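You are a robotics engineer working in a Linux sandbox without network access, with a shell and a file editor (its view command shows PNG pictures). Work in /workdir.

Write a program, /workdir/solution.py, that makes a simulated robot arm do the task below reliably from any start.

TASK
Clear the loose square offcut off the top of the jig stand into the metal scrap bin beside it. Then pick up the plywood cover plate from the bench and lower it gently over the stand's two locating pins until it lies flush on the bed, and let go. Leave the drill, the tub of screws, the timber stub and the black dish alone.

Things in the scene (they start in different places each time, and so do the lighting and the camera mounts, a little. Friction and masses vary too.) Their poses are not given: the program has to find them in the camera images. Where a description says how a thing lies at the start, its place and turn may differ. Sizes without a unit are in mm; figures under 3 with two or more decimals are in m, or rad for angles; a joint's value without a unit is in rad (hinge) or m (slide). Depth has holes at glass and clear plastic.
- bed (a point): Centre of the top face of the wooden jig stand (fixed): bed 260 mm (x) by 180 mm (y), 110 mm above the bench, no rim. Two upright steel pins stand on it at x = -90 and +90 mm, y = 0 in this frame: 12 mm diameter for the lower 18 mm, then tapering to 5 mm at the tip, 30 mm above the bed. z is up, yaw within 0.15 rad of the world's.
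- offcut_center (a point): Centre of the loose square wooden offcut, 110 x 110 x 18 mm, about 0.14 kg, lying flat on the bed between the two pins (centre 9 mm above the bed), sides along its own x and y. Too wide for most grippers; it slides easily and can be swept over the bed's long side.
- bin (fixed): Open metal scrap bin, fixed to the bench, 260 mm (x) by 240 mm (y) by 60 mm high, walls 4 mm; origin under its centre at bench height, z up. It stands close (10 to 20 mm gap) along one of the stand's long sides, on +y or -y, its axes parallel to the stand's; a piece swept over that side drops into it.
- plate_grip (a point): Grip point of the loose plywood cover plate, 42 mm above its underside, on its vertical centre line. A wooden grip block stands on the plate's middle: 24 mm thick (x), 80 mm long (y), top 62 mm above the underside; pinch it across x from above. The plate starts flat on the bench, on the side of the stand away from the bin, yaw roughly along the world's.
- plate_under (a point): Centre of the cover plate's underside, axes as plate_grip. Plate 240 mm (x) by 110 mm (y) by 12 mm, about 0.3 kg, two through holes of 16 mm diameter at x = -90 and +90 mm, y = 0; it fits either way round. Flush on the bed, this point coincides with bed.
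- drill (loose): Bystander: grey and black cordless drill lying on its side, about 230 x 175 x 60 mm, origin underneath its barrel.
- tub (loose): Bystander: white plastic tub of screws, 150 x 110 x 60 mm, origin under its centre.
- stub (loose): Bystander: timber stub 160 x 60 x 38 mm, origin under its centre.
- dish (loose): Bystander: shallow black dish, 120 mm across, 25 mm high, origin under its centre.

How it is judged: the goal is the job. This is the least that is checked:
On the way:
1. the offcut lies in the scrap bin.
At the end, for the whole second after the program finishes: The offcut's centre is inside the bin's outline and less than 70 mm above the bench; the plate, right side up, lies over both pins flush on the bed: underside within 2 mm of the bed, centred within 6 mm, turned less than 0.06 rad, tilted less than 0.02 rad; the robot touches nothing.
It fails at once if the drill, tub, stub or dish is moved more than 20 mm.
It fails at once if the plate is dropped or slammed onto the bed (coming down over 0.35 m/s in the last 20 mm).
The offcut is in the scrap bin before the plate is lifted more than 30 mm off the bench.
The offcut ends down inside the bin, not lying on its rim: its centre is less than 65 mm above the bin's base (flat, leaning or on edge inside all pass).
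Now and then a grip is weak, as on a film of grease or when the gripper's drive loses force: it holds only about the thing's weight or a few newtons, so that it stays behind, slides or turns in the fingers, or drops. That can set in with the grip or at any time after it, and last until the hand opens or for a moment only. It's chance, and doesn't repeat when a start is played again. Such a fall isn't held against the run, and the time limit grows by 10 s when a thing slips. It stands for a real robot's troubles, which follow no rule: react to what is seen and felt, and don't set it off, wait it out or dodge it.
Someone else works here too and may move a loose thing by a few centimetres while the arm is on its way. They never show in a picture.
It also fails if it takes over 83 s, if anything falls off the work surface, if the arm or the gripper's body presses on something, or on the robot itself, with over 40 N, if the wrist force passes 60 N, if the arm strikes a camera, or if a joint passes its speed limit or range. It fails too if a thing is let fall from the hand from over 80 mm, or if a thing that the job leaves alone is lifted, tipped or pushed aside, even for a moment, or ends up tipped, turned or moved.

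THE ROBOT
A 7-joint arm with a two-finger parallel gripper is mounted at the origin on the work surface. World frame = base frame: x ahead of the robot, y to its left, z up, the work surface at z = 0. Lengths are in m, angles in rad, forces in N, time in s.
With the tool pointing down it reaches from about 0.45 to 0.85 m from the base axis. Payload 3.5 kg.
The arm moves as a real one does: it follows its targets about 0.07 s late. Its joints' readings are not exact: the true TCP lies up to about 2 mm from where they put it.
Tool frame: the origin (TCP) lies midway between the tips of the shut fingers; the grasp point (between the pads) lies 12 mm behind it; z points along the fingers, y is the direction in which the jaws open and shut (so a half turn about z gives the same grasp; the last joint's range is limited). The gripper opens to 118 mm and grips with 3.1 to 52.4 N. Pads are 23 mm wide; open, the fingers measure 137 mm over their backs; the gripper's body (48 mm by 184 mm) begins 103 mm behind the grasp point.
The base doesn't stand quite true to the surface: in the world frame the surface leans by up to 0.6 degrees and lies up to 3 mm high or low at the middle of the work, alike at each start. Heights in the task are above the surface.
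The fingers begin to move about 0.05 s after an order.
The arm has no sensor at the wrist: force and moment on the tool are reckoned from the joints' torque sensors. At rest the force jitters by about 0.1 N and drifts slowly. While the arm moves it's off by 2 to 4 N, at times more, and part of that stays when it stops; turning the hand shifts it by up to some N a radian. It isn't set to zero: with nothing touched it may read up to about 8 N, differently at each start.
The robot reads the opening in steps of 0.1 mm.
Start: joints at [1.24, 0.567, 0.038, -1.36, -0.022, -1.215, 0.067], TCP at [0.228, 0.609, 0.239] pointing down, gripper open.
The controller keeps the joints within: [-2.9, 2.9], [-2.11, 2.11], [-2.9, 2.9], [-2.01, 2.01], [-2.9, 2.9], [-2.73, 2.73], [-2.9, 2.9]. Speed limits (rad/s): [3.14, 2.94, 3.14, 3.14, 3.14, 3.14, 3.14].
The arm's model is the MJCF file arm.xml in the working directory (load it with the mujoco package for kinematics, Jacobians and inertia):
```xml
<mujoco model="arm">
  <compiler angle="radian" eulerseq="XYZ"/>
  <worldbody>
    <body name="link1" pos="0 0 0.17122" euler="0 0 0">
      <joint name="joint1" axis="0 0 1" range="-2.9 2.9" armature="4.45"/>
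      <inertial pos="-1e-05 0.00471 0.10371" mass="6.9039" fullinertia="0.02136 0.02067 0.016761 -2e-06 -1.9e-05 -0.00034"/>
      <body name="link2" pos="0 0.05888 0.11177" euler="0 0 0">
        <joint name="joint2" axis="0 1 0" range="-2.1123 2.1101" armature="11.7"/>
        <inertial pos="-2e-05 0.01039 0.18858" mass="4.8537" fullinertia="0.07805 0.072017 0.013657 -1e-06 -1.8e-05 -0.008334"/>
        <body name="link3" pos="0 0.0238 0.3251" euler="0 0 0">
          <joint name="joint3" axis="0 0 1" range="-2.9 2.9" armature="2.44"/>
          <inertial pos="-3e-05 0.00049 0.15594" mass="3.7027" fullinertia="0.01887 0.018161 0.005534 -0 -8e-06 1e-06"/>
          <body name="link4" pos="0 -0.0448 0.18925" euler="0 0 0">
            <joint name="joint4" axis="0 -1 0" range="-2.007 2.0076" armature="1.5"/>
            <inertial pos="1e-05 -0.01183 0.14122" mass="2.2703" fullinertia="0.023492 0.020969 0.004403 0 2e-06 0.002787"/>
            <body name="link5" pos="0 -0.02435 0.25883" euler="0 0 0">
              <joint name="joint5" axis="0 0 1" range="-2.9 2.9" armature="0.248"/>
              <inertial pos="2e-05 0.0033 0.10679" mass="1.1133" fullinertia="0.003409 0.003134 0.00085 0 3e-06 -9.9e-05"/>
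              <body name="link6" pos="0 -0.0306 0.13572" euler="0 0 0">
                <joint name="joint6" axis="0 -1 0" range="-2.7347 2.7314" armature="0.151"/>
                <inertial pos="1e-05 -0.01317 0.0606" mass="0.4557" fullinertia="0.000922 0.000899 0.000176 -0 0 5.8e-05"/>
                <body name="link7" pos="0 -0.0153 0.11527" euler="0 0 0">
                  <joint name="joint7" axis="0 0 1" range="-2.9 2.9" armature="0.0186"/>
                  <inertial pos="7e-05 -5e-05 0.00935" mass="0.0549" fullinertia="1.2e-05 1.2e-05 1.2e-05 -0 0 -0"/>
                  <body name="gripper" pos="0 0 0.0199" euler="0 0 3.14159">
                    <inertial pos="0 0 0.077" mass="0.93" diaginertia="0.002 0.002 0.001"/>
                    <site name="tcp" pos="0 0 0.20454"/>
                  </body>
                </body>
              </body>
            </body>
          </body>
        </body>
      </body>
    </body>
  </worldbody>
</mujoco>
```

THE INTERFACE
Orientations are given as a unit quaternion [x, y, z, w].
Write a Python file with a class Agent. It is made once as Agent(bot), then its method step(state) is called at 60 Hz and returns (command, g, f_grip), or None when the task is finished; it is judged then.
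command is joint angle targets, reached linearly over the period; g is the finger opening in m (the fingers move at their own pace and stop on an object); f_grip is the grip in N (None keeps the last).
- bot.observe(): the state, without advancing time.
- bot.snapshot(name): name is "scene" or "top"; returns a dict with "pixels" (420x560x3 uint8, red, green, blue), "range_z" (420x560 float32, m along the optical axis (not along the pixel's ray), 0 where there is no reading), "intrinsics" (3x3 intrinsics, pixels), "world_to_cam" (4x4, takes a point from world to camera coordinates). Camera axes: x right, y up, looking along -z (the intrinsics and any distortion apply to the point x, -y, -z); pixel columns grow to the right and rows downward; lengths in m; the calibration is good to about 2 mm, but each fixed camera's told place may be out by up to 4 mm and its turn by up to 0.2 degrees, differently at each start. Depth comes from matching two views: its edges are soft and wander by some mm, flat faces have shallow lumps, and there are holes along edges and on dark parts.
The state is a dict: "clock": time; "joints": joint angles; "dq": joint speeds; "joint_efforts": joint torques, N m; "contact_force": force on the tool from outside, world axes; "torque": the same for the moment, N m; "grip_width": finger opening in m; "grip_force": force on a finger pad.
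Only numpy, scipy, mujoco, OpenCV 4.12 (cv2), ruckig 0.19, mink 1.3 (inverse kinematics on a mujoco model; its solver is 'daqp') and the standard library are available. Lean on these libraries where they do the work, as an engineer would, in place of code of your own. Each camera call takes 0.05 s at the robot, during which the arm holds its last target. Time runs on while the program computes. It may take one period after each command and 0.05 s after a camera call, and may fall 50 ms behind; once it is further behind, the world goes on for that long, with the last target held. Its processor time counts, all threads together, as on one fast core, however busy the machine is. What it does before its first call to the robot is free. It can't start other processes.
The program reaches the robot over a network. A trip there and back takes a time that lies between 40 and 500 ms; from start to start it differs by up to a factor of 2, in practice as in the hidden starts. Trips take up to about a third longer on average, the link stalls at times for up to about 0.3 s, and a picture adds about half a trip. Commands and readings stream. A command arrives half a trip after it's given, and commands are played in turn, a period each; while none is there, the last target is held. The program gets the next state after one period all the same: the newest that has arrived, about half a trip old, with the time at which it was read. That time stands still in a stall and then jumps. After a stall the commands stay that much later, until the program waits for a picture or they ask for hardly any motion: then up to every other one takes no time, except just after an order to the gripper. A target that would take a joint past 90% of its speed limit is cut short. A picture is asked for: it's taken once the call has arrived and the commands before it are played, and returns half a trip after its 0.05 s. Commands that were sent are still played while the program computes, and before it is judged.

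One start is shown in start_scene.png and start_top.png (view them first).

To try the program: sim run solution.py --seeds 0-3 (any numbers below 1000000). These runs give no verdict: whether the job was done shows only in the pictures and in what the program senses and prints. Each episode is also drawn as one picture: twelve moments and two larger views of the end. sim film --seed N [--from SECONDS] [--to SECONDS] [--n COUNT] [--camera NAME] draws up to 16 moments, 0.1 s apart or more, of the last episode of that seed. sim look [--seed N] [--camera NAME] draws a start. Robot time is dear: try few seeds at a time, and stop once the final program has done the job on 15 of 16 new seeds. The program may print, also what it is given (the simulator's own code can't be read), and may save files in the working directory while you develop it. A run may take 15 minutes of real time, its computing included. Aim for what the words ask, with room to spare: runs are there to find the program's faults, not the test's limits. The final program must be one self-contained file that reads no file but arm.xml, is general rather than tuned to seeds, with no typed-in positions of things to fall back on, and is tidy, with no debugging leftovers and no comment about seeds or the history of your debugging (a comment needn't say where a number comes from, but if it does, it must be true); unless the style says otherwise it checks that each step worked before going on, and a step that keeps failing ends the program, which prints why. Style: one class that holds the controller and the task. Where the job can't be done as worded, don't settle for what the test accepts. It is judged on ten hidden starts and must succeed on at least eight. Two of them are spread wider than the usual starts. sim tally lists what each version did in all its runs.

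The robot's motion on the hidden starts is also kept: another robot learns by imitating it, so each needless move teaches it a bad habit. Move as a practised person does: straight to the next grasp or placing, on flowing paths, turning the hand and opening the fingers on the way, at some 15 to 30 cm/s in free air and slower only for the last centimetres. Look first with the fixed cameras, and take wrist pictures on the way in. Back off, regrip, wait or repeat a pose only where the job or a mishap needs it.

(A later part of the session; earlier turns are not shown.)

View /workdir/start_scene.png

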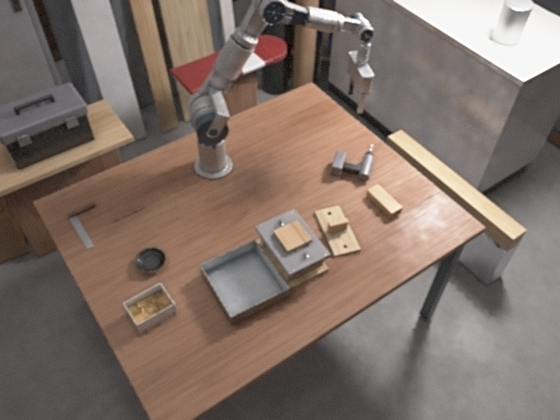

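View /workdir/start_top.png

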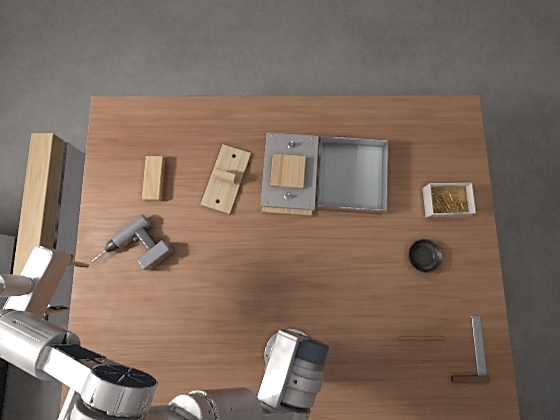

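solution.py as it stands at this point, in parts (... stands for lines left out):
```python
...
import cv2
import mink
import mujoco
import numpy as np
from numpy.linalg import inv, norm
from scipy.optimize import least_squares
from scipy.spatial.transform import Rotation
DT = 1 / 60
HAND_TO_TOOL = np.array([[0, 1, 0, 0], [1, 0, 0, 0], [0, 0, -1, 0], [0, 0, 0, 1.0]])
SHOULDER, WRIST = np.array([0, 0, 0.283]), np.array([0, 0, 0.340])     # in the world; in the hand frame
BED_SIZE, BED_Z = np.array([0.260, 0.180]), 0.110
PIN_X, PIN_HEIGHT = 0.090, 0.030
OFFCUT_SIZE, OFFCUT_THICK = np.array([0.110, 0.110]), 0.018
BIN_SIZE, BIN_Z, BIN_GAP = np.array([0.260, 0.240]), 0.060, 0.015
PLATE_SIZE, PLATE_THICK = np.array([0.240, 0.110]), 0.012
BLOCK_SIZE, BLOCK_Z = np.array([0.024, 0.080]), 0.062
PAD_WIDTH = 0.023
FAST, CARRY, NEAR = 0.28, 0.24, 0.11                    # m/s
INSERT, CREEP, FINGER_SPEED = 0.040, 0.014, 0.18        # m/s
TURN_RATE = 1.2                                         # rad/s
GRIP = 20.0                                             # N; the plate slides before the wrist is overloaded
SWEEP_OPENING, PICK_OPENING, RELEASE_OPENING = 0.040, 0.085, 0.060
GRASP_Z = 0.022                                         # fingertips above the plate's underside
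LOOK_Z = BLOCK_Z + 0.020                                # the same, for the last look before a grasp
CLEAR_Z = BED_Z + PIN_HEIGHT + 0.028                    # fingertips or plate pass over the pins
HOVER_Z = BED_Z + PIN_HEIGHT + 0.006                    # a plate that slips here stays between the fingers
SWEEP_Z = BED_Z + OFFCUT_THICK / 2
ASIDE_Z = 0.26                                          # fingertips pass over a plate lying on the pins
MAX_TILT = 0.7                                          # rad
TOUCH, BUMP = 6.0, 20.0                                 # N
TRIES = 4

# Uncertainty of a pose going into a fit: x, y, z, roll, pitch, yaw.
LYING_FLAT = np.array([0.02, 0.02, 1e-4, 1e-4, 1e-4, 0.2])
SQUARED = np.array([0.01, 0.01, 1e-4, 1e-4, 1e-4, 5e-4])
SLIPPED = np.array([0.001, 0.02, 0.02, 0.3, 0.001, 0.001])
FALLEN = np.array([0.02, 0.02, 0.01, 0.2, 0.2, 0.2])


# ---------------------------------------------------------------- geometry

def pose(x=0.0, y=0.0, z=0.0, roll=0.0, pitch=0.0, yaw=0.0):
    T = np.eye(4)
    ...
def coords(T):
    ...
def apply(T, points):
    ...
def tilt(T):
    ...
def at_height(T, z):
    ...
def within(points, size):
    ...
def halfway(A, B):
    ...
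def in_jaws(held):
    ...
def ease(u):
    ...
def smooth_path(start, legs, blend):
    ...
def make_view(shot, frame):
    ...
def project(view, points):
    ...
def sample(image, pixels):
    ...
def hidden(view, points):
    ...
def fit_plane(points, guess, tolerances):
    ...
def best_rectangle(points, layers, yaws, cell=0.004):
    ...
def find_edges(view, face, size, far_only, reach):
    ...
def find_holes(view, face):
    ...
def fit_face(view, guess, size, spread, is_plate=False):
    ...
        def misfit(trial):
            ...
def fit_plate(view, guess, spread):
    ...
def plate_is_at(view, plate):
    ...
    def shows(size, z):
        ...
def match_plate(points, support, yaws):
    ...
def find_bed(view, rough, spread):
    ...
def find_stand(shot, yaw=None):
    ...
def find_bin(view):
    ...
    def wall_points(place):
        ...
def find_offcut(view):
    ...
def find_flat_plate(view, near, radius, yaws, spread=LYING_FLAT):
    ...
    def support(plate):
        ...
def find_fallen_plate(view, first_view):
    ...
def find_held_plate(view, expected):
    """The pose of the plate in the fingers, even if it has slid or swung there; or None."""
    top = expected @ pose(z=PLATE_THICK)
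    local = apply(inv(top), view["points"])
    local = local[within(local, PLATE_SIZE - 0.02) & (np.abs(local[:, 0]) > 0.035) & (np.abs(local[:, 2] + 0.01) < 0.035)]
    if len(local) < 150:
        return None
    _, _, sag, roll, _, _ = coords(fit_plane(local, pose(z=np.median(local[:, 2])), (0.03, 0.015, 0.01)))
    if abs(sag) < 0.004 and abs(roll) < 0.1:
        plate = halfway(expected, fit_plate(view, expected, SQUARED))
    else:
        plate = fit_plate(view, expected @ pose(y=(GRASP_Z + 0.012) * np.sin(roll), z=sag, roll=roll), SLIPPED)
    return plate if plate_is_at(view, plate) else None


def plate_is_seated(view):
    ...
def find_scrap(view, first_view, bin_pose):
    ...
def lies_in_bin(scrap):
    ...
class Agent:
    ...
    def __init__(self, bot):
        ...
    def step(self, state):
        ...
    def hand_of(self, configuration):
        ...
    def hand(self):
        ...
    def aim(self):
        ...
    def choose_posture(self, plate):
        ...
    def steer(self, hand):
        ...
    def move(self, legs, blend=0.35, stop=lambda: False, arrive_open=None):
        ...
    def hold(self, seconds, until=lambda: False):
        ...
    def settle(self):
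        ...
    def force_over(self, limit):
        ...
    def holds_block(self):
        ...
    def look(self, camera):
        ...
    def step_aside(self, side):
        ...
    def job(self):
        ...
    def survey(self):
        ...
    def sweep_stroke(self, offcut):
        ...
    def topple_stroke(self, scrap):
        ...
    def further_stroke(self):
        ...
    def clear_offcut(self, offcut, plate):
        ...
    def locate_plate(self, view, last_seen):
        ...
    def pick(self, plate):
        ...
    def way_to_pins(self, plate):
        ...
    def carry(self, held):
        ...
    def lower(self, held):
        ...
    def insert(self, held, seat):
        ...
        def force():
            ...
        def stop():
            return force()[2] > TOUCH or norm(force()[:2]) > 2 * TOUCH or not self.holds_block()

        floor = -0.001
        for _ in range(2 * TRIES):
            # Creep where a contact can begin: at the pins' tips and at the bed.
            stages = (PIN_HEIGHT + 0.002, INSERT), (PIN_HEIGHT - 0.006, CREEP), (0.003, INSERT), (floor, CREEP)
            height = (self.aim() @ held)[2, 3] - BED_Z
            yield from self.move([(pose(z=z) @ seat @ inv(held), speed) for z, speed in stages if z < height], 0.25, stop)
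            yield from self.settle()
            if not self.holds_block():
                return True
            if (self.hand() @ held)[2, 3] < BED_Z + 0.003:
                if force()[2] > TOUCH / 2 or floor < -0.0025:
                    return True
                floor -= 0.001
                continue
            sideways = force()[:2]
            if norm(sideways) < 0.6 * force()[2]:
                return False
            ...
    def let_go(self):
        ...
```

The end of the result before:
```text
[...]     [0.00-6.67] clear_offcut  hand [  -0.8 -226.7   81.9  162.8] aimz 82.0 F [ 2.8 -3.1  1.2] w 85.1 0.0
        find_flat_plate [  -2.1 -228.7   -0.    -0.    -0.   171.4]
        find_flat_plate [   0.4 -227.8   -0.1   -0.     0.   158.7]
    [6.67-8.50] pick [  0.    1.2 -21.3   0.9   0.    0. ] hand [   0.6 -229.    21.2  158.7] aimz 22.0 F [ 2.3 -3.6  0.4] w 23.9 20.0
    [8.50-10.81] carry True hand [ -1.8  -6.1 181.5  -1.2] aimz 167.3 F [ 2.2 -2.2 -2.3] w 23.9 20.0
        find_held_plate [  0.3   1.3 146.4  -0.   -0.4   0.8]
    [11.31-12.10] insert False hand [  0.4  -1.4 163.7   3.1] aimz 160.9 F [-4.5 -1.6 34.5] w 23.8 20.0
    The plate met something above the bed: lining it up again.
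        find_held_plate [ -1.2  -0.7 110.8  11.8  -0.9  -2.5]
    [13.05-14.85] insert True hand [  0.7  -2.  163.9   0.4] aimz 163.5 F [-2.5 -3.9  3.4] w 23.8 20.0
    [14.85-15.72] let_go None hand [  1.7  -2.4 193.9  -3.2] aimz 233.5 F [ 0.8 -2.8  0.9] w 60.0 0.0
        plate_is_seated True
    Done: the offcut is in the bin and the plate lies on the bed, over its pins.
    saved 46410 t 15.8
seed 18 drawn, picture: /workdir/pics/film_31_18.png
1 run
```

```bash
cd /workdir; cat > a7.py <<'E'
from solution import *
import pickle,glob
np.set_printoptions(precision=1,suppress=True,linewidth=200)
for f in sorted(glob.glob('data/r*.pkl')):
    D=pickle.load(open(f,'rb'));S=D['shots'];A=Agent(None);A.stand=D['stand']
    if len(S)!=6: continue
    v=make_view(S[4][1],D['frames']['scene']);A.state=S[4][2];z=A.hand()[2,3];A.state=S[3][2];z-=A.hand()[2,3]
    local=apply(inv(pose(z=z+.012)),v['points']);o=[]
    for m in(.02,.035):
        l=local[within(local,PLATE_SIZE-m)&(abs(local[:,0])>.035)&(abs(local[:,2]+.01)<.035)]
        o.append(coords(fit_plane(l,pose(z=np.median(l[:,2])),(.03,.015,.01)))[2:5]*1e3)
    print(f[6:11],len(l),*o)
E
python a7.py
```

```text
44451 387 [ -2.4 -82.8   2.4] [ -2.4 -90.1   0.6]
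44571 398 [ -2.8 -37.2  -2.9] [ -2.8 -35.8   0.2]
45416 350 [ -2.1 -96.9 -13.6] [  -1.6 -135.6   -6.3]
45417 359 [ -3.5 -93.3 -37.8] [  -3.  -100.4  -36.9]
47319 426 [  1.5  -9.  -43. ] [  2.4  -7.  -45.9]
48415 493 [-2.1 -8.3 -9.1] [ -1.5 -10.2  -4. ]
48781 404 [-7.7 -9.7 27.9] [-7.5 -7.6 31.6]
49279 415 [-0.5 61.4 15.7] [-0.3 92.4 15.9]
52393 451 [ -2.3 -62.9  -9.6] [ -2.2 -73.6 -10.9]
52597 456 [  0.8 -76.8 -17.5] [  1.3 -61.8 -16.1]
55733 452 [ 1.5  0.7 27.5] [ 2.2 14.4 31.8]
55937 512 [ -1.8 -19.9  22.4] [ -1.8 -26.5  25.6]
57554 459 [-1.9 13.9  3.7] [-1.6 17.7  5.1]
58263 463 [-0.5 29.9 -9.7] [-0.9 41.5 -8. ]
58865 487 [-0.3  8.7 -1. ] [ 0.1 -5.1  3.3]
61291 471 [-2.5  5.4  4.2] [-2.5 19.1  8.6]
61705 461 [ -0.3 -25.6  18.1] [ -0.  -21.7  22.4]
```

```bash
cd /workdir; python - <<'E'
s=open('solution.py').read()
def R(a,b):
    global s
    assert s.count(a)==1,(s.count(a),a); s=s.replace(a,b)
R("SLIPPED = np.array([0.001, 0.02, 0.02, 0.3, 0.001, 0.001])","SLID = np.array([0.001, 0.02, 0.02, 0.001, 0.001, 0.001])\nSWUNG = np.array([0.001, 0.02, 0.02, 0.3, 0.001, 0.001])")
a=s.index("    if abs(sag) < 0.004");b=s.index("    return plate if plate_is_at(view, plate) else None\n\n\ndef plate_is_seated")
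s=s[:a]+'''    if abs(roll) > 0.18:                # less roll or sag than this may just be lumps in the depth
        plate = fit_plate(view, expected @ pose(y=(GRASP_Z + 0.012) * np.sin(roll), z=sag, roll=roll), SWUNG)
    elif abs(sag) > 0.005:
        plate = fit_plate(view, expected @ pose(z=sag), SLID)
    else:
        plate = halfway(expected, fit_plate(view, expected, SQUARED))
'''+s[b:]
R('''            if (self.hand() @ held)[2, 3] < BED_Z + 0.003:
''','''            height = (self.hand() @ held)[2, 3] - BED_Z
            if height < 0.003:
''')
R('''force()[2]:
                return False''','''force()[2]:
                return height < 0.010       # well below the pins' taper it is on the bed, and has slid a little''')
R('''            height = (self.aim() @ held)[2, 3] - BED_Z
            yield from self.move([(pose(z=z) @ seat @ inv(held), speed) for z, speed in stages if z < height], 0.25, stop)
''','''            start = (self.aim() @ held)[2, 3] - BED_Z
            legs = [(pose(z=z) @ seat @ inv(held), speed) for z, speed in stages if z < start]
            yield from self.move(legs, 0.25, stop)
''')
open('solution.py','w').write(s)
E
cat solution.py
```

```text
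"""Sweep the offcut off the jig stand into the bin, then seat the cover plate on the pins.

Everything is planned in the stand frame: origin on the bench under the bed's centre, x along
the pins, z up. Each camera is tied to that frame by its own sight of the bench and the bed, so
its calibration error drops out of the plate's place relative to the pins.
Poses are 4x4 matrices. The hand frame sits at the TCP, x along the jaws' travel, z up the fingers.
"""
import cv2
import mink
import mujoco
import numpy as np
from numpy.linalg import inv, norm
from scipy.optimize import least_squares
from scipy.spatial.transform import Rotation

DT = 1 / 60
HAND_TO_TOOL = np.array([[0, 1, 0, 0], [1, 0, 0, 0], [0, 0, -1, 0], [0, 0, 0, 1.0]])
SHOULDER, WRIST = np.array([0, 0, 0.283]), np.array([0, 0, 0.340])     # in the world; in the hand frame

BED_SIZE, BED_Z = np.array([0.260, 0.180]), 0.110
PIN_X, PIN_HEIGHT = 0.090, 0.030
OFFCUT_SIZE, OFFCUT_THICK = np.array([0.110, 0.110]), 0.018
BIN_SIZE, BIN_Z, BIN_GAP = np.array([0.260, 0.240]), 0.060, 0.015
PLATE_SIZE, PLATE_THICK = np.array([0.240, 0.110]), 0.012
BLOCK_SIZE, BLOCK_Z = np.array([0.024, 0.080]), 0.062
PAD_WIDTH = 0.023

FAST, CARRY, NEAR = 0.28, 0.24, 0.11                    # m/s
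INSERT, CREEP, FINGER_SPEED = 0.040, 0.014, 0.18        # m/s
TURN_RATE = 1.2                                         # rad/s
GRIP = 20.0                                             # N; the plate slides before the wrist is overloaded
SWEEP_OPENING, PICK_OPENING, RELEASE_OPENING = 0.040, 0.085, 0.060
GRASP_Z = 0.022                                         # fingertips above the plate's underside
LOOK_Z = BLOCK_Z + 0.020                                # the same, for the last look before a grasp
CLEAR_Z = BED_Z + PIN_HEIGHT + 0.028                    # fingertips or plate pass over the pins
HOVER_Z = BED_Z + PIN_HEIGHT + 0.006                    # a plate that slips here stays between the fingers
SWEEP_Z = BED_Z + OFFCUT_THICK / 2
ASIDE_Z = 0.26                                          # fingertips pass over a plate lying on the pins
MAX_TILT = 0.7                                          # rad
TOUCH, BUMP = 6.0, 20.0                                 # N
TRIES = 4

# Uncertainty of a pose going into a fit: x, y, z, roll, pitch, yaw.
LYING_FLAT = np.array([0.02, 0.02, 1e-4, 1e-4, 1e-4, 0.2])
SQUARED = np.array([0.01, 0.01, 1e-4, 1e-4, 1e-4, 5e-4])
SLID = np.array([0.001, 0.02, 0.02, 0.001, 0.001, 0.001])
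SWUNG = np.array([0.001, 0.02, 0.02, 0.3, 0.001, 0.001])
FALLEN = np.array([0.02, 0.02, 0.01, 0.2, 0.2, 0.2])


# ---------------------------------------------------------------- geometry

def pose(x=0.0, y=0.0, z=0.0, roll=0.0, pitch=0.0, yaw=0.0):
    T = np.eye(4)
    T[:3, :3] = Rotation.from_euler("xyz", [roll, pitch, yaw]).as_matrix()
    T[:3, 3] = x, y, z
    return T


def coords(T):
    return np.r_[T[:3, 3], Rotation.from_matrix(T[:3, :3]).as_euler("xyz")]


def apply(T, points):
    return points @ T[:3, :3].T + T[:3, 3]


def tilt(T):
    return np.arccos(np.clip(T[2, 2], -1, 1))


def at_height(T, z):
    return pose(z=z - T[2, 3]) @ T


def within(points, size):
    return (np.abs(points[..., :2]) < size / 2).all(-1)


def halfway(A, B):
    return A @ pose(*coords(inv(A) @ B) / 2)


def in_jaws(held):
    """The plate's pose in the hand, without the turns that the flat pads rule out."""
    return pose(*coords(held)[:4])


def ease(u):
    u = np.clip(u, 0, 1)
    return u * u * (3 - 2 * u)


def smooth_path(start, legs, blend):
    """Hand coordinates, one row a period, along (pose, speed) legs; corners round off over `blend` s."""
    knots, times = [coords(start)], [0.0]
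    for target, speed in legs:
        knots.append(coords(target))
        change = knots[-1] - knots[-2]
        times.append(times[-1] + max(norm(change[:3]) / speed, norm(change[3:]) / TURN_RATE, 1e-6))
    window = np.hanning(round(blend / DT) + 2)[1:-1]
    clock = np.arange(2 - len(window), np.ceil(times[-1] / DT) + len(window)) * DT
    return np.column_stack([np.convolve(np.interp(clock, times, k), window / window.sum(), "valid")
                            for k in np.transpose(knots)])


# ---------------------------------------------------------------- vision
# A view is a dict: image, depth, K, to_camera, and points (one per pixel, NaN where there is no depth).

def make_view(shot, frame):
    """The picture `shot`, with its points in `frame` (a pose in the world as that camera has it)."""
    depth = cv2.medianBlur(shot["range_z"], 3)
    depth[depth == 0] = np.nan
    K, to_camera = shot["intrinsics"], np.diag([1, -1, -1, 1]) @ shot["world_to_cam"] @ frame
    rows, cols = np.indices(depth.shape)
    local = np.dstack([(cols - K[0, 2]) / K[0, 0] * depth, (rows - K[1, 2]) / K[1, 1] * depth, depth])
    return dict(image=shot["pixels"].astype(np.float32), depth=depth, K=K, to_camera=to_camera,
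                points=apply(inv(to_camera), local.reshape(-1, 3)))


def project(view, points):
    seen = apply(view["to_camera"], points) @ view["K"].T
    return seen[..., :2] / seen[..., 2:]


def sample(image, pixels):
    return cv2.remap(image, pixels.astype(np.float32), None, cv2.INTER_LINEAR, borderMode=cv2.BORDER_REPLICATE)


def hidden(view, points):
    """Which of a 2-D array of points have something well in front of them."""
    return sample(view["depth"], project(view, points)) < apply(view["to_camera"], points)[..., 2] - 0.025


def fit_plane(points, guess, tolerances):
    """A frame on the plane through those points that lie near the x-y plane of `guess`."""
    for tolerance in tolerances:
        local = apply(inv(guess), points)
        local = local[np.abs(local[:, 2]) < tolerance]
        a, b, c = np.linalg.lstsq(np.c_[local[:, :2], np.ones(len(local))], local[:, 2], rcond=None)[0]
        guess = guess @ pose(z=c, roll=np.arctan(b), pitch=-np.arctan(a))
    return guess


def best_rectangle(points, layers, yaws, cell=0.004):
    """The flat pose at which concentric rectangles, given as (size, weight per point), gather most weight."""
    best, best_score = np.eye(4), 0.0
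    for yaw in yaws if len(points) else ():
        turned = apply(pose(yaw=-yaw), points)[:, :2]
        corner = turned.min(0)
        index = np.rint((turned - corner) / cell).astype(int)
        cols, rows = index.max(0) + 1
        score = np.zeros((rows, cols), np.float32)
        for size, weights in layers:
            grid = np.bincount(index[:, 1] * cols + index[:, 0], weights, rows * cols).reshape(rows, cols)
            score += cv2.boxFilter(grid, -1, tuple(int(n) | 1 for n in size / cell), normalize=False,
                                   borderType=cv2.BORDER_CONSTANT)
        _, peak, _, place = cv2.minMaxLoc(cv2.blur(score, (3, 3)))
        if peak > best_score:
            best, best_score = pose(yaw=yaw) @ pose(*(corner + cell * np.array(place))), peak
    return best


def find_edges(view, face, size, far_only, reach):
    """Image edges near a rectangle's outline: outline points, their pixels, and the edge normals."""
    eye = apply(inv(face), inv(view["to_camera"])[:3, 3])
    spots, outward = [], []
    for axis in (0, 1):
        along = np.arange(0.008 - size[1 - axis] / 2, size[1 - axis] / 2 - 0.006, 0.006)
        for sign in (-1, 1):
            if not far_only or sign * eye[axis] < size[axis] / 2 + 0.1 * eye[2]:
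                spots.append(np.outer(along, np.eye(3)[1 - axis]) + sign * size[axis] / 2 * np.eye(3)[axis])
                outward.append(np.tile(sign * np.eye(3)[axis], (len(along), 1)))
    spots, outward = np.vstack(spots), np.vstack(outward)
    pixels = project(view, apply(face, spots))
    tangent = project(view, apply(face, spots + 0.001 * np.cross(outward, [0, 0, 1]))) - pixels
    tangent /= norm(tangent, axis=1, keepdims=True)
    normal = tangent[:, ::-1] * [1, -1]
    steps = np.arange(-reach - 0.5, reach + 0.55, 0.1)
    lines = pixels[:, None] + steps[:, None] * normal[:, None]
    profile = sum(sample(view["image"], lines + side * tangent[:, None]) for side in (-1, 0, 1)) / 3
    slope = norm(profile[:, 10:] - profile[:, :-10], axis=2)
    peak = slope.argmax(1)
    across = spots[:, None] + np.array([-0.008, 0, 0.008])[:, None] * outward[:, None]
    good = (slope.max(1) > 8) & (peak > 0) & (peak < slope.shape[1] - 1) & ~hidden(view, apply(face, across)).any(1)
    return spots[good], (pixels + steps[peak + 5, None] * normal)[good], normal[good]


def find_holes(view, face):
    """The plate's holes that show as dark spots: their places on its top face, and their pixels."""
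    steps = np.arange(-0.016, 0.0165, 0.001)
    patch = np.dstack([*np.meshgrid(steps, steps), np.zeros((len(steps), len(steps)))])
    radius = norm(patch, axis=2)
    spots, pixels = [], []
    for hole in np.array([[-PIN_X, 0, 0], [PIN_X, 0, 0]]):
        points = apply(face, hole + patch)
        grey = sample(view["image"], project(view, points)).mean(2)
        wood, darkest = np.median(grey[radius > 0.014]), grey[radius < 0.010].min()
        if darkest < 0.7 * wood and not hidden(view, points).any():
            weights = np.maximum((wood + darkest) / 2 - grey, 0) * (radius < 0.016)
            spots.append(hole)
            pixels.append(project(view, np.average(points, axis=(0, 1), weights=np.dstack([weights] * 3))))
    return np.reshape(spots, (-1, 3)), np.reshape(pixels, (-1, 2))


def fit_face(view, guess, size, spread, is_plate=False):
    """Refine the pose of a rectangular top face on the picture's edges; the plate's on holes and depth too.

    Near edges can blur into the sides below them, so the far edges lead. The near ones count
    only in the last, narrow search, and never for the plate, whose sides have its top's colour.
    """
    nearby = view["points"][within(apply(inv(guess), view["points"]), size + 0.04)]
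    offset = np.zeros(6)
    for reach, far_only in (3.0, True), (1.6, True), (0.9, is_plate):
        face = guess @ pose(*offset)
        spots, pixels, normals = find_edges(view, face, size, far_only, reach)
        holes, hole_pixels, surface = np.empty((0, 3)), np.empty((0, 2)), nearby[:0]
        if is_plate:
            holes, hole_pixels = find_holes(view, face)
            local = apply(inv(face), nearby)
            surface = nearby[within(local, size - 0.02) & (np.abs(local[:, 0]) > 0.03) & (np.abs(local[:, 2]) < 0.015)]

        def misfit(trial):
            T = guess @ pose(*trial)
            return np.concatenate([
                ((project(view, apply(T, spots)) - pixels) * normals).sum(1) / 0.6,
                (project(view, apply(T, holes)) - hole_pixels).ravel() / 0.25,
                (surface - T[:3, 3]) @ T[:3, 2] / (0.001 * np.sqrt(len(surface) + 1)),
                trial / spread])

        offset = least_squares(misfit, offset, x_scale=spread, loss="soft_l1", max_nfev=8).x
    return guess @ pose(*offset)


def fit_plate(view, guess, spread):
    return fit_face(view, guess @ pose(z=PLATE_THICK), PLATE_SIZE, spread, True) @ pose(z=-PLATE_THICK)


def plate_is_at(view, plate):
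    """Whether depth shows the plate's top face and its grip block where this pose puts them."""
    def shows(size, z):
        x, y = np.meshgrid(*(np.linspace(-s / 2, s / 2, 15) for s in size))
        points = apply(plate, np.dstack([x, y, np.full_like(x, z)]))
        error = sample(view["depth"], project(view, points)) - apply(view["to_camera"], points)[..., 2]
        return np.mean(np.abs(error) < 0.010), np.mean(error > 0.012), np.mean(error > 0.035)

    face_seen, face_missing, _ = shows(PLATE_SIZE - 0.016, PLATE_THICK)
    _, _, block_missing = shows(BLOCK_SIZE - 0.016, BLOCK_Z)
    return face_seen > 0.3 and face_missing < 0.25 and block_missing < 0.5


def match_plate(points, support, yaws):
    """Rough pose of the plate among `points`, if its underside is in the x-y plane of `support`."""
    local = apply(inv(support), points)
    local = local[(local[:, 2] > -0.2) & (local[:, 2] < BLOCK_Z + 0.012)]
    z = local[:, 2]
    face = np.clip(2 * z / PLATE_THICK - 1, -1, 1) * (z < PLATE_THICK + 0.012)
    block = np.where(z > BLOCK_Z - 0.018, 3.0, 0.0)
    return support @ best_rectangle(local, [(PLATE_SIZE, face), (BLOCK_SIZE, block)], yaws)


def find_bed(view, rough, spread):
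    """The stand frame within the view's frame, refined on the bed's outline."""
    x, y, _, _, _, yaw = coords(fit_face(view, at_height(rough, BED_Z), BED_SIZE, spread))
    return pose(x, y, yaw=yaw)


def find_stand(shot, yaw=None):
    """The stand frame in the world, as this picture has it. `yaw` is given if it is already known."""
    points = make_view(shot, np.eye(4))["points"]
    points = points[(points[:, 0] > 0.3) & (points[:, 0] < 1.0) & (np.abs(points[:, 1]) < 0.5)]
    bench = fit_plane(points[::3], np.eye(4), (0.02, 0.008, 0.005))
    points = apply(inv(bench), points)
    points = points[np.abs(points[:, 2] - BED_Z - 0.008) < 0.018]
    yaws, spread = (np.arange(-0.4, 0.41, 0.025), LYING_FLAT) if yaw is None else ([yaw], SQUARED)
    rough = best_rectangle(points, [(BED_SIZE, np.ones(len(points)))], yaws)
    if within(apply(inv(rough), points), BED_SIZE).sum() < 1000:
        raise RuntimeError("the stand is not in sight")
    return bench @ find_bed(make_view(shot, bench), rough, spread)


def find_bin(view):
    """The bin's pose: the place along either long side of the stand that best fits its walls."""
    points = view["points"][np.abs(view["points"][:, 2] - 0.75 * BIN_Z) < 0.4 * BIN_Z]

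    def wall_points(place):
        local = points - place[:3, 3]
        return np.sum(within(local, BIN_SIZE + 0.010) & ~within(local, BIN_SIZE - 0.020))

    y = (BED_SIZE[1] + BIN_SIZE[1]) / 2 + BIN_GAP
    points = points[within(points, np.array([0.6, 0.8]))]
    place = max((pose(x, side * y) for side in (-1, 1) for x in np.arange(-0.12, 0.121, 0.005)), key=wall_points)
    if wall_points(place) < 200:
        raise RuntimeError("the bin is not in sight")
    return place


def find_offcut(view):
    """The offcut's pose on the bed, or None if it isn't there."""
    points = view["points"]
    points = points[within(points, BED_SIZE + [0, 0.1]) & (np.abs(points[:, 2] - BED_Z - OFFCUT_THICK) < 0.008)]
    rough = best_rectangle(points, [(OFFCUT_SIZE, np.ones(len(points)))], np.arange(-np.pi / 4, np.pi / 4, 0.04))
    if within(apply(inv(rough), points), OFFCUT_SIZE).sum() < 350:
        return None
    return fit_face(view, at_height(rough, BED_Z + OFFCUT_THICK), OFFCUT_SIZE, LYING_FLAT)


def find_flat_plate(view, near, radius, yaws, spread=LYING_FLAT):
    """The plate's pose if it lies level at the height of `near` and within `radius` of it, or None."""
    def support(plate):
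        face = plate @ pose(z=PLATE_THICK)
        return len(find_edges(view, face, PLATE_SIZE, True, 0.9)[0]) + 15 * len(find_holes(view, face)[0])

    points = view["points"][norm(view["points"][:, :2] - near[:2, 3], axis=1) < radius + PLATE_SIZE[0] / 2]
    fits = [fit_plate(view, guess, spread) for guess in (near, match_plate(points, pose(z=near[2, 3]), yaws))]
< truncated lines 316-451 >
...lds."""
        path = smooth_path(self.aim(), legs, blend)
        for i, row in enumerate(path):
            if arrive_open and (len(path) - i) * DT < 0.9:
                self.opening = arrive_open
            self.steer(pose(*row))
            yield
            if stop():
                pace = row - path[max(i - 1, 0)]
                for share in np.linspace(1, 0, 3 + int(norm(pace[:3]) / DT / 0.03))[1:]:
                    row = row + share * pace
                    self.steer(pose(*row))
                    yield
                return False
        return True

    def hold(self, seconds, until=lambda: False):
        for _ in range(round(seconds / DT)):
            if until():
                return
            yield

    def settle(self):
        """Wait until the readings show that the arm has played all it was sent."""
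        due = self.state["clock"] + 0.8 * self.round_trip
        yield from self.hold(1.5, until=lambda: self.state["clock"] > due and norm(self.state["dq"]) < 0.01)

    def force_over(self, limit):
        """A test for the force on the hand having changed by over `limit` from now."""
        rest = self.state["contact_force"].copy()
        return lambda: norm(self.state["contact_force"] - rest) > limit

    def holds_block(self):
        return abs(self.state["grip_width"] - BLOCK_SIZE[0]) < 0.003

    def look(self, camera):
        yield from self.hold(0.07)
        view = make_view(self.bot.snapshot(camera), self.frames[camera])
        self.state = self.bot.observe()
        return view

    def step_aside(self, side):
        """Swing the arm to the left (1) or right (-1), out of the top camera's sight of the stand."""
        aside = inv(self.stand) @ pose(yaw=side * 0.95) @ pose(0.55, 0, ASIDE_Z, yaw=-side * 0.5)
        yield from self.move([(at_height(self.aim(), ASIDE_Z), FAST), (aside, FAST)])

    # ---- task

    def job(self):
        offcut, plate = self.survey()
        self.choose_posture(plate)
        view = yield from self.clear_offcut(offcut, plate)
        for _ in range(TRIES):
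            plate = yield from self.locate_plate(view, plate)
            if plate is None:
                break
            held = yield from self.pick(plate)
            if held is not None and (yield from self.carry(held)):
                yield from self.lower(held)
            yield from self.let_go()
            view = yield from self.look("scene")
            if plate_is_seated(view):
                break
            print("The plate is not on its seat: fetching it again.")
        else:
            raise RuntimeError(f"the plate was not seated in {TRIES} tries")
        print("Done: the offcut is in the bin and the plate lies on the bed, over its pins.")

    def survey(self):
        """Tie both cameras to the stand and find the bin. Returns the offcut's pose and the plate's."""
        self.command.update(self.state["joints"])
        shots = {camera: self.bot.snapshot(camera) for camera in ("top", "scene")}
        self.round_trip = (self.bot.observe()["clock"] - self.state["clock"]) / len(shots)
        self.frames["top"] = find_stand(shots["top"])
        self.frames["scene"] = find_stand(shots["scene"], yaw=coords(self.frames["top"])[5])
        self.first_views = {camera: make_view(shot, self.frames[camera]) for camera, shot in shots.items()}
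        # The nearer camera counts for more. The bench is closer to z = 0 than either can measure.
        x, y, z, roll, pitch, yaw = 0.7 * coords(self.frames["top"]) + 0.3 * coords(self.frames["scene"])
        self.stand = pose(x, y, 0.3 * z, roll, pitch, yaw)
        view = self.first_views["top"]
        self.bin = find_bin(view)
        self.side = np.sign(self.bin[1, 3])
        offcut = find_offcut(view)
        plate = find_flat_plate(view, pose(y=-self.bin[1, 3]), 0.15, np.arange(-1.1, 1.1, 0.08))
        if offcut is None or plate is None:
            raise RuntimeError(f"the {'offcut' if offcut is None else 'plate'} is not in sight")
        return offcut, plate

    def sweep_stroke(self, offcut):
        """Hand poses that push the offcut over the bin's side of the bed with both fingers.

        Going over corner first it could stay standing on that corner, so it is squared up on the way:
        the fingers meet its rear face off centre, towards the trailing corner, and turn with it.
        """
        x, y, _, _, _, yaw = coords(offcut)
        yaw = (yaw + np.pi / 4) % (np.pi / 2) - np.pi / 4
        behind = (OFFCUT_SIZE[1] + PAD_WIDTH) / 2
        length = BED_SIZE[1] / 2 - self.side * y
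        exit_x = np.clip(0.4 * self.bin[0, 3], -0.012, 0.012)
        stroke = []
        for travel in np.linspace(-0.05, length + behind, 25):
            turn = yaw * (1 - ease(travel / 0.05))
            centre = pose(x + (exit_x - x) * ease(travel / (length + 0.02)), y + self.side * travel, SWEEP_Z, yaw=turn)
            off_centre = 0.01 * np.clip(turn / 0.4, -1, 1)
            stroke.append(centre @ pose(-self.side * off_centre, -self.side * behind, yaw=-turn / 2))
        return stroke

    def topple_stroke(self, scrap):
        """Hand poses that tip the offcut on into the bin when it sticks up beside the bed."""
        x, y, _ = np.median(scrap[scrap[:, 2] > SWEEP_Z], axis=0)
        return [pose(x, self.side * 0.045, SWEEP_Z), pose(x, y + self.side * 0.06, SWEEP_Z)]

    def further_stroke(self):
        """Look for the offcut from above. Returns the stroke it still needs, or None if it is down in the bin."""
        for arm_in_the_way in (False, True):
            if arm_in_the_way:
                yield from self.step_aside(-self.side)
            view = yield from self.look("top")
            offcut, scrap = find_offcut(view), find_scrap(view, self.first_views["top"], self.bin)
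            if offcut is not None:
                return self.sweep_stroke(offcut)
            if lies_in_bin(scrap):
                return None
            if np.sum(scrap[:, 2] > SWEEP_Z) > 5:
                return self.topple_stroke(scrap)
        raise RuntimeError("the offcut is neither on the bed nor down in the bin")

    def clear_offcut(self, offcut, plate):
        """Sweep until the offcut is seen down in the bin. Ends over the plate and returns the view from then."""
        stroke = self.sweep_stroke(offcut)
        for _ in range(TRIES):
            self.opening = SWEEP_OPENING
            here, start = self.aim(), stroke[0]
            way_in = [] if here[2, 3] > CLEAR_Z else [at_height(here, CLEAR_Z)]
            if way_in or self.side * here[1, 3] > 0:
                way_in.append(at_height(start, CLEAR_Z))
            way_out = [pose(stroke[-1][0, 3], self.side * 0.05, CLEAR_Z - 0.01),
                       pose(0.4 * plate[0, 3], -self.side * 0.11, CLEAR_Z - 0.02, yaw=0.5 * coords(plate)[5]),
                       plate @ pose(z=LOOK_Z)]
            legs = [(hand, FAST) for hand in way_in + stroke + way_out]
            if not (yield from self.move(legs, stop=self.force_over(BUMP), arrive_open=PICK_OPENING)):
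                yield from self.move([(at_height(self.aim(), CLEAR_Z), NEAR), (at_height(plate, CLEAR_Z), FAST),
                                      (way_out[-1], FAST)], arrive_open=PICK_OPENING)
            view = yield from self.look("scene")
            if find_offcut(view) is None and lies_in_bin(find_scrap(view, self.first_views["scene"], self.bin)):
                return view
            stroke = yield from self.further_stroke()
            if stroke is None:
                return view
            print("The offcut is not down in the bin: sweeping again.")
        raise RuntimeError(f"the offcut was not cleared in {TRIES} sweeps")

    def locate_plate(self, view, last_seen):
        """Where the plate is now; None if it turns out to be seated. Looks from above if it has fallen askew."""
        yaws = coords(last_seen)[5] + np.arange(-0.4, 0.41, 0.08)
        plate = find_flat_plate(view, at_height(last_seen, 0), 0.08, yaws)
        if plate is not None and (np.abs(coords(inv(last_seen) @ plate)) < [0.007] * 3 + [0.06] * 3).all():
            return last_seen
        if plate is None:
            yield from self.step_aside(self.side)
            view = yield from self.look("top")
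            if plate_is_seated(view):
                return None
            plate = find_fallen_plate(view, self.first_views["top"])
        if plate is None:
            plate = find_flat_plate(view, pose(y=-self.bin[1, 3]), 0.2, np.arange(-np.pi / 2, np.pi / 2, 0.08))
        if plate is None or tilt(plate) > MAX_TILT:
            raise RuntimeError("the plate is out of sight, or lies so that its block can't be gripped from above")
        return plate if plate[0, 0] > 0 else plate @ pose(yaw=np.pi)

    def pick(self, plate):
        """Pinch the grip block. Returns the plate's pose in the hand, or None if the grasp missed."""
        self.opening = PICK_OPENING
        here, above = self.aim(), plate @ pose(z=LOOK_Z)
        legs = [(above, FAST), (plate @ pose(z=GRASP_Z), NEAR)]
        if norm(here[:2, 3] - above[:2, 3]) > 0.08:
            legs.insert(0, (at_height(above, max(here[2, 3], above[2, 3])), FAST))
        if not (yield from self.move(legs, stop=self.force_over(BUMP))):
            return None
        self.opening = 0.0
        yield from self.hold((PICK_OPENING - BLOCK_SIZE[0]) / FINGER_SPEED)
        view = yield from self.look("scene")
        yield from self.hold(0.3, until=lambda: self.state["grip_force"] > GRIP / 2)
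        if not self.holds_block() or self.state["grip_force"] < GRIP / 2:
            return None
        if tilt(plate) > 0.01:
            return pose(z=-GRASP_Z)
        x, y, _, _, _, yaw = coords(self.hand())
        seen = find_flat_plate(view, pose(x, y, plate[2, 3], yaw=yaw), 0.04, [yaw], SQUARED)
        if seen is None or norm((seen - self.hand())[:2, 3]) > 0.02:
            return None
        # The block is midway between the jaws, so an offset across them is an error in the stand's place.
        across = (inv(self.hand()) @ seen)[0, 3] * self.hand()[:3, 0]
        self.stand = self.stand @ pose(*-across)
        self.frames["scene"] = halfway(self.frames["scene"], self.frames["scene"] @ find_bed(view, np.eye(4), SQUARED))
        return in_jaws(inv(self.hand()) @ seen)

    def way_to_pins(self, plate):
        """Plate poses that lead from `plate`, clear of the stand, to above the pins."""
        x, y, z, _, _, yaw = coords(plate)
        corners = apply(plate, np.array([[1, 1, 0], [1, -1, 0], [-1, 1, 0], [-1, -1, 0]]) * np.r_[PLATE_SIZE / 2, 0])
        droop = z - corners[:, 2].min()
        if z > BED_Z - 0.01:
            z = max(CLEAR_Z + droop, z + 0.02)
            return [at_height(plate, z), pose(x / 2, y / 2, z, yaw=yaw / 2), pose(z=CLEAR_Z)]
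        overlap = np.clip(BED_SIZE[1] / 2 + 0.012 - (np.sign(y) * corners[:, 1]).min(), 0, 0.06)
        plate = pose(y=np.sign(y) * overlap, z=overlap / 2) @ plate
        return [plate, at_height(plate, BED_Z + 0.025 + droop),
                pose(x / 2, y / 2, CLEAR_Z + droop / 2, yaw=yaw / 3), pose(z=CLEAR_Z)]

    def carry(self, held):
        """Bring the plate over the pins. False if it was lost on the way."""
        for _ in range(TRIES):
            bumped = self.force_over(BUMP)
            legs = [(waypoint @ inv(held), CARRY) for waypoint in self.way_to_pins(self.aim() @ held)]
            legs.append((pose(z=HOVER_Z) @ inv(held), NEAR))
            if (yield from self.move(legs, 0.5, lambda: bumped() or not self.holds_block())):
                return True
            yield from self.settle()
            if not self.holds_block():
                return False
        raise RuntimeError("the plate keeps catching on something on its way to the pins")

    def lower(self, held):
        """Line the plate up on the pins by sight and set it down by feel, unless it is lost on the way."""
        # If it lands on the pins' tips, search along the line of sight, where the camera is least sure.
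        eye = inv(self.first_views["scene"]["to_camera"])[:2, 3]
        for shift in (0.0, 0.0, -0.004, 0.004):
            view = yield from self.look("scene")
            if not self.holds_block():
                return
            plate = find_held_plate(view, self.hand() @ held)
            if plate is None:
                print("The plate does not show in the fingers: looking again.")
                continue
            held = in_jaws(inv(self.hand()) @ plate)
            if (yield from self.insert(held, pose(*(shift * eye / norm(eye)), BED_Z))):
                return
            print("The plate met something above the bed: lining it up again.")
            yield from self.move([(at_height(self.aim() @ held, HOVER_Z) @ inv(held), NEAR)])
        raise RuntimeError("the plate could not be lined up with the pins")

    def insert(self, held, seat):
        """Slide the plate down the pins, giving way sideways. False if it is held up above the bed."""
        rest = self.state["contact_force"].copy()

        def force():
            return self.stand[:3, :3].T @ (self.state["contact_force"] - rest)

        def stop():
            return force()[2] > TOUCH or norm(force()[:2]) > 2 * TOUCH or not self.holds_block()

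        floor = -0.001
        for _ in range(2 * TRIES):
            # Creep where a contact can begin: at the pins' tips and at the bed.
            stages = (PIN_HEIGHT + 0.002, INSERT), (PIN_HEIGHT - 0.006, CREEP), (0.003, INSERT), (floor, CREEP)
            start = (self.aim() @ held)[2, 3] - BED_Z
            legs = [(pose(z=z) @ seat @ inv(held), speed) for z, speed in stages if z < start]
            yield from self.move(legs, 0.25, stop)
            yield from self.settle()
            if not self.holds_block():
                return True
            height = (self.hand() @ held)[2, 3] - BED_Z
            if height < 0.003:
                if force()[2] > TOUCH / 2 or floor < -0.0025:
                    return True
                floor -= 0.001
                continue
            sideways = force()[:2]
            if norm(sideways) < 0.6 * force()[2]:
                return height < 0.010       # well below the pins' taper it is on the bed, and has slid a little
            give = pose(*(0.001 * sideways / max(norm(sideways), TOUCH)))
            seat = give @ seat
            yield from self.move([(give @ self.aim(), INSERT)], 0.15)
            yield from self.settle()
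        return False

    def let_go(self):
        """Open the fingers and, unless they are already empty, draw them clear of the block."""
        empty = self.state["grip_width"] < BLOCK_SIZE[0] / 2
        self.opening = PICK_OPENING if empty else max(self.opening, RELEASE_OPENING)
        if not empty:
            yield from self.hold(0.2)
            yield from self.move([(self.aim() @ pose(z=LOOK_Z - GRASP_Z + 0.01), 2 * NEAR)])
```

```bash
cd /workdir; python - <<'E'
s=open('solution.py').read()
def R(a,b):
    global s
    assert s.count(a)==1,(s.count(a),a); s=s.replace(a,b)
R("yield from self.let_go()","yield from self.let_go(withdraw=held is None or self.holds_block())")
s=s[:s.index("    def let_go(self)")]+'''    def let_go(self, withdraw):
        """Open the fingers and, if the block may be between them, draw them clear of it."""
        self.opening = max(self.opening, RELEASE_OPENING) if withdraw else PICK_OPENING
        if withdraw:
            yield from self.hold(0.2)
            yield from self.move([(self.aim() @ pose(z=LOOK_Z - GRASP_Z + 0.01), 2 * NEAR)])
'''
R("(points[:, 0] > 0.3)","(points[:, 0] > 0.22)")
R("# a plate that slips here stays between the fingers","# if the plate slips here, its block stays between the fingers")
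open('solution.py','w').write(s)
E
sed -n 314,452p solution.py; sim run solution.py --seeds 100-107
```

```text
    points = view["points"][norm(view["points"][:, :2] - near[:2, 3], axis=1) < radius + PLATE_SIZE[0] / 2]
    fits = [fit_plate(view, guess, spread) for guess in (near, match_plate(points, pose(z=near[2, 3]), yaws))]
    return max((plate for plate in fits if plate_is_at(view, plate)), key=support, default=None)


def find_fallen_plate(view, first_view):
    """The plate's pose, however it is tilted, among whatever has appeared since the first view; or None."""
    fresh = view["points"][(first_view["depth"] - view["depth"]).ravel() > 0.006]
    fresh = fresh[within(fresh, np.array([0.7, 0.9])) & (fresh[:, 2] < CLEAR_Z + BLOCK_Z)]
    random = np.random.default_rng(0)
    for _ in range(3):
        if len(fresh) < 300:
            break
        a, b, c = fresh[random.integers(len(fresh), size=(3, 300))]
        normals = np.cross(b - a, c - a)
        normals /= np.copysign(norm(normals, axis=1) + 1e-12, normals[:, 2])[:, None]
        on_plane = np.abs(fresh @ normals.T - (a * normals).sum(1)) < 0.004
        best = on_plane.sum(0).argmax()
        nx, ny, nz = normals[best]
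        centre = np.median(fresh[on_plane[:, best]], axis=0)
        face = fit_plane(fresh, pose(*centre, roll=-np.arcsin(ny), pitch=np.arctan2(nx, nz)), (0.004, 0.004))
        nearby = view["points"][norm(view["points"] - centre, axis=1) < 0.2]
        rough = match_plate(nearby, face @ pose(z=-PLATE_THICK), np.arange(-np.pi / 2, np.pi / 2, 0.07))
        plate = fit_plate(view, rough, FALLEN)
        if plate_is_at(view, plate):
            return plate
        fresh = fresh[~on_plane[:, best]]
    return None


def find_held_plate(view, expected):
    """The pose of the plate in the fingers, even if it has slid or swung there; or None."""
    top = expected @ pose(z=PLATE_THICK)
    local = apply(inv(top), view["points"])
    local = local[within(local, PLATE_SIZE - 0.02) & (np.abs(local[:, 0]) > 0.035) & (np.abs(local[:, 2] + 0.01) < 0.035)]
    if len(local) < 150:
        return None
    _, _, sag, roll, _, _ = coords(fit_plane(local, pose(z=np.median(local[:, 2])), (0.03, 0.015, 0.01)))
    if abs(roll) > 0.18:                # less roll or sag than this may just be lumps in the depth
        plate = fit_plate(view, expected @ pose(y=(GRASP_Z + 0.012) * np.sin(roll), z=sag, roll=roll), SWUNG)
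    elif abs(sag) > 0.005:
        plate = fit_plate(view, expected @ pose(z=sag), SLID)
    else:
        plate = halfway(expected, fit_plate(view, expected, SQUARED))
    return plate if plate_is_at(view, plate) else None


def plate_is_seated(view):
    """Whether the plate covers the pins' places, with both its ends down on the bed."""
    points = view["points"][within(view["points"], PLATE_SIZE - 0.02) & (view["points"][:, 2] < CLEAR_Z)]
    ends = [points[side * points[:, 0] > 0.04, 2] for side in (-1, 1)]
    return (all(len(z) > 30 and abs(np.median(z) - BED_Z - PLATE_THICK) < 0.006 for z in ends)
            and plate_is_at(view, pose(z=BED_Z)))


def find_scrap(view, first_view, bin_pose):
    """Points of whatever has come to lie in or over the bin since the first view."""
    nearer = (first_view["depth"] - view["depth"] > 0.011).astype(np.uint8)
    points = view["points"][cv2.morphologyEx(nearer, cv2.MORPH_OPEN, np.ones((3, 3))).ravel() > 0]
    inside = within(points - bin_pose[:3, 3], BIN_SIZE + [0, 2 * BIN_GAP])
    return points[inside & (points[:, 2] > 0.012) & (points[:, 2] < 0.19)]


def lies_in_bin(scrap):
    """Whether these points are the offcut lying flat, leaning or on edge, but not on a corner or on the rim."""
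    if len(scrap) < 30:
        return False
    low, high = np.percentile(scrap[:, 2], [5, 98])
    return high < OFFCUT_SIZE[0] + 0.012 and not (low > BIN_Z and high < BIN_Z + 0.03)


# ---------------------------------------------------------------- controller and task

class Agent:
    """The task is a generator that yields once per control period."""

    def __init__(self, bot):
        self.bot = bot
        model = mujoco.MjModel.from_xml_path("arm.xml")
        self.command, self.measured = mink.Configuration(model), mink.Configuration(model)
        self.reach = mink.FrameTask("tcp", "site", position_cost=1.0, orientation_cost=0.5)
        self.posture = mink.PostureTask(model, cost=[0, 0, 0.01, 0, 0, 0, 0], gain=0.2)
        self.to_tool, self.swivel, self.time_moved = HAND_TO_TOOL, 0.0, 0.0
        self.limits = [mink.ConfigurationLimit(model, gain=0.1, min_distance_from_limits=0.04),
                       mink.VelocityLimit(model, {model.joint(j).name: 2.4 for j in range(model.njnt)})]
        self.state = self.opening = self.round_trip = None
        self.frames, self.first_views = {}, {}          # per camera
        self.stand = self.bin = self.side = None
        self.script = self.job()

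    def step(self, state):
        self.state = state
        try:
            next(self.script)
        except StopIteration:
            return None
        except RuntimeError as error:
            print(f"Stopped: {error}.")
            return None
        return self.command.q, self.opening, GRIP

    # ---- arm

    def hand_of(self, configuration):
        return inv(self.stand) @ configuration.get_transform_frame_to_world("tcp", "site").as_matrix() @ self.to_tool

    def hand(self):
        """Where the hand is, by the joints' readings."""
        self.measured.update(self.state["joints"])
        return self.hand_of(self.measured)

    def aim(self):
        """Where the hand was last sent."""
        return self.hand_of(self.command)

    def choose_posture(self, plate):
        """Keep the elbow and the last joint off their limits for the whole job.

        Close to the base the elbow is swung out sideways, so that it need not fold as far. If the
        last joint would then run out of travel at the plate, the hand works half a turn round.
        """
        grasp = self.stand @ plate @ pose(z=GRASP_Z)
        places = [grasp] + [self.stand @ pose(-0.02, y, SWEEP_Z) for y in (-0.1, 0, 0.1)]
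        nearest = min(norm(apply(hand, WRIST) - SHOULDER) for hand in places)
        self.swivel = -np.clip(13 * (0.55 - nearest), 0, 1.5)
        x, y, _, _, _, yaw = coords(grasp)
        if np.pi / 2 + yaw - np.arctan2(y, x) - self.swivel > 2.55:
            self.to_tool = HAND_TO_TOOL @ pose(yaw=np.pi)

    def steer(self, hand):
        self.time_moved += DT
        self.posture.set_target(np.eye(7)[2] * self.swivel * ease(self.time_moved / 2.2))
        self.reach.set_target(mink.SE3.from_matrix(self.stand @ hand @ inv(self.to_tool)))
        velocity = mink.solve_ik(self.command, [self.reach, self.posture], DT, "daqp", damping=1e-6, limits=self.limits)
        self.command.integrate_inplace(velocity, DT)

    def move(self, legs, blend=0.35, stop=lambda: False, arrive_open=None):
        """Follow (pose, speed) legs in one flowing motion. Brakes and returns False once `stop()` holds."""
        path = smooth_path(self.aim(), legs, blend)
seed 100: ran (16.34 s, 0.44 s of it while the program computed)
  peaks (forces smoothed over 0.04 s; joint_speed as a share of its limit): {'wrist_N': 17.65, 'joint_speed': 0.22}
  printed:
    Done: the offcut is in the bin and the plate lies on the bed, over its pins.
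seed 101: ran (15.56 s, 0.38 s of it while the program computed)
  peaks (forces smoothed over 0.04 s; joint_speed as a share of its limit): {'wrist_N': 6.16, 'joint_speed': 0.26}
  printed:
    Done: the offcut is in the bin and the plate lies on the bed, over its pins.
seed 102: ran (15.62 s, 0.38 s of it while the program computed)
  peaks (forces smoothed over 0.04 s; joint_speed as a share of its limit): {'wrist_N': 27.65, 'joint_speed': 0.44}
  printed:
    Done: the offcut is in the bin and the plate lies on the bed, over its pins.
seed 103: ran (16.22 s, 0.38 s of it while the program computed)
  peaks (forces smoothed over 0.04 s; joint_speed as a share of its limit): {'wrist_N': 9.47, 'joint_speed': 0.24}
  printed:
    Done: the offcut is in the bin and the plate lies on the bed, over its pins.
seed 104: ran (16.23 s, 0.37 s of it while the program computed)
  peaks (forces smoothed over 0.04 s; joint_speed as a share of its limit): {'wrist_N': 22.05, 'joint_speed': 0.35}
  printed:
    Done: the offcut is in the bin and the plate lies on the bed, over its pins.
seed 105: ran (14.77 s, 0.33 s of it while the program computed)
  peaks (forces smoothed over 0.04 s; joint_speed as a share of its limit): {'wrist_N': 19.26, 'joint_speed': 0.33}
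  printed:
    Done: the offcut is in the bin and the plate lies on the bed, over its pins.
seed 106: ran (16.42 s, 0.38 s of it while the program computed)
  peaks (forces smoothed over 0.04 s; joint_speed as a share of its limit): {'wrist_N': 11.32, 'joint_speed': 0.27}
  printed:
    Done: the offcut is in the bin and the plate lies on the bed, over its pins.
seed 107: ran (16.49 s, 0.33 s of it while the program computed)
  peaks (forces smoothed over 0.04 s; joint_speed as a share of its limit): {'wrist_N': 3.72, 'joint_speed': 0.25}
  printed:
    Done: the offcut is in the bin and the plate lies on the bed, over its pins.
seed 100 drawn, picture: /workdir/pics/film_39_100.png
seed 101 drawn, picture: /workdir/pics/film_39_101.png
seed 102 drawn, picture: /workdir/pics/film_39_102.png
seed 103 drawn, picture: /workdir/pics/film_39_103.png
seed 104 drawn, picture: /workdir/pics/film_39_104.png
seed 105 drawn, picture: /workdir/pics/film_39_105.png
seed 106 drawn, picture: /workdir/pics/film_39_106.png
seed 107 drawn, picture: /workdir/pics/film_39_107.png
8 run
```

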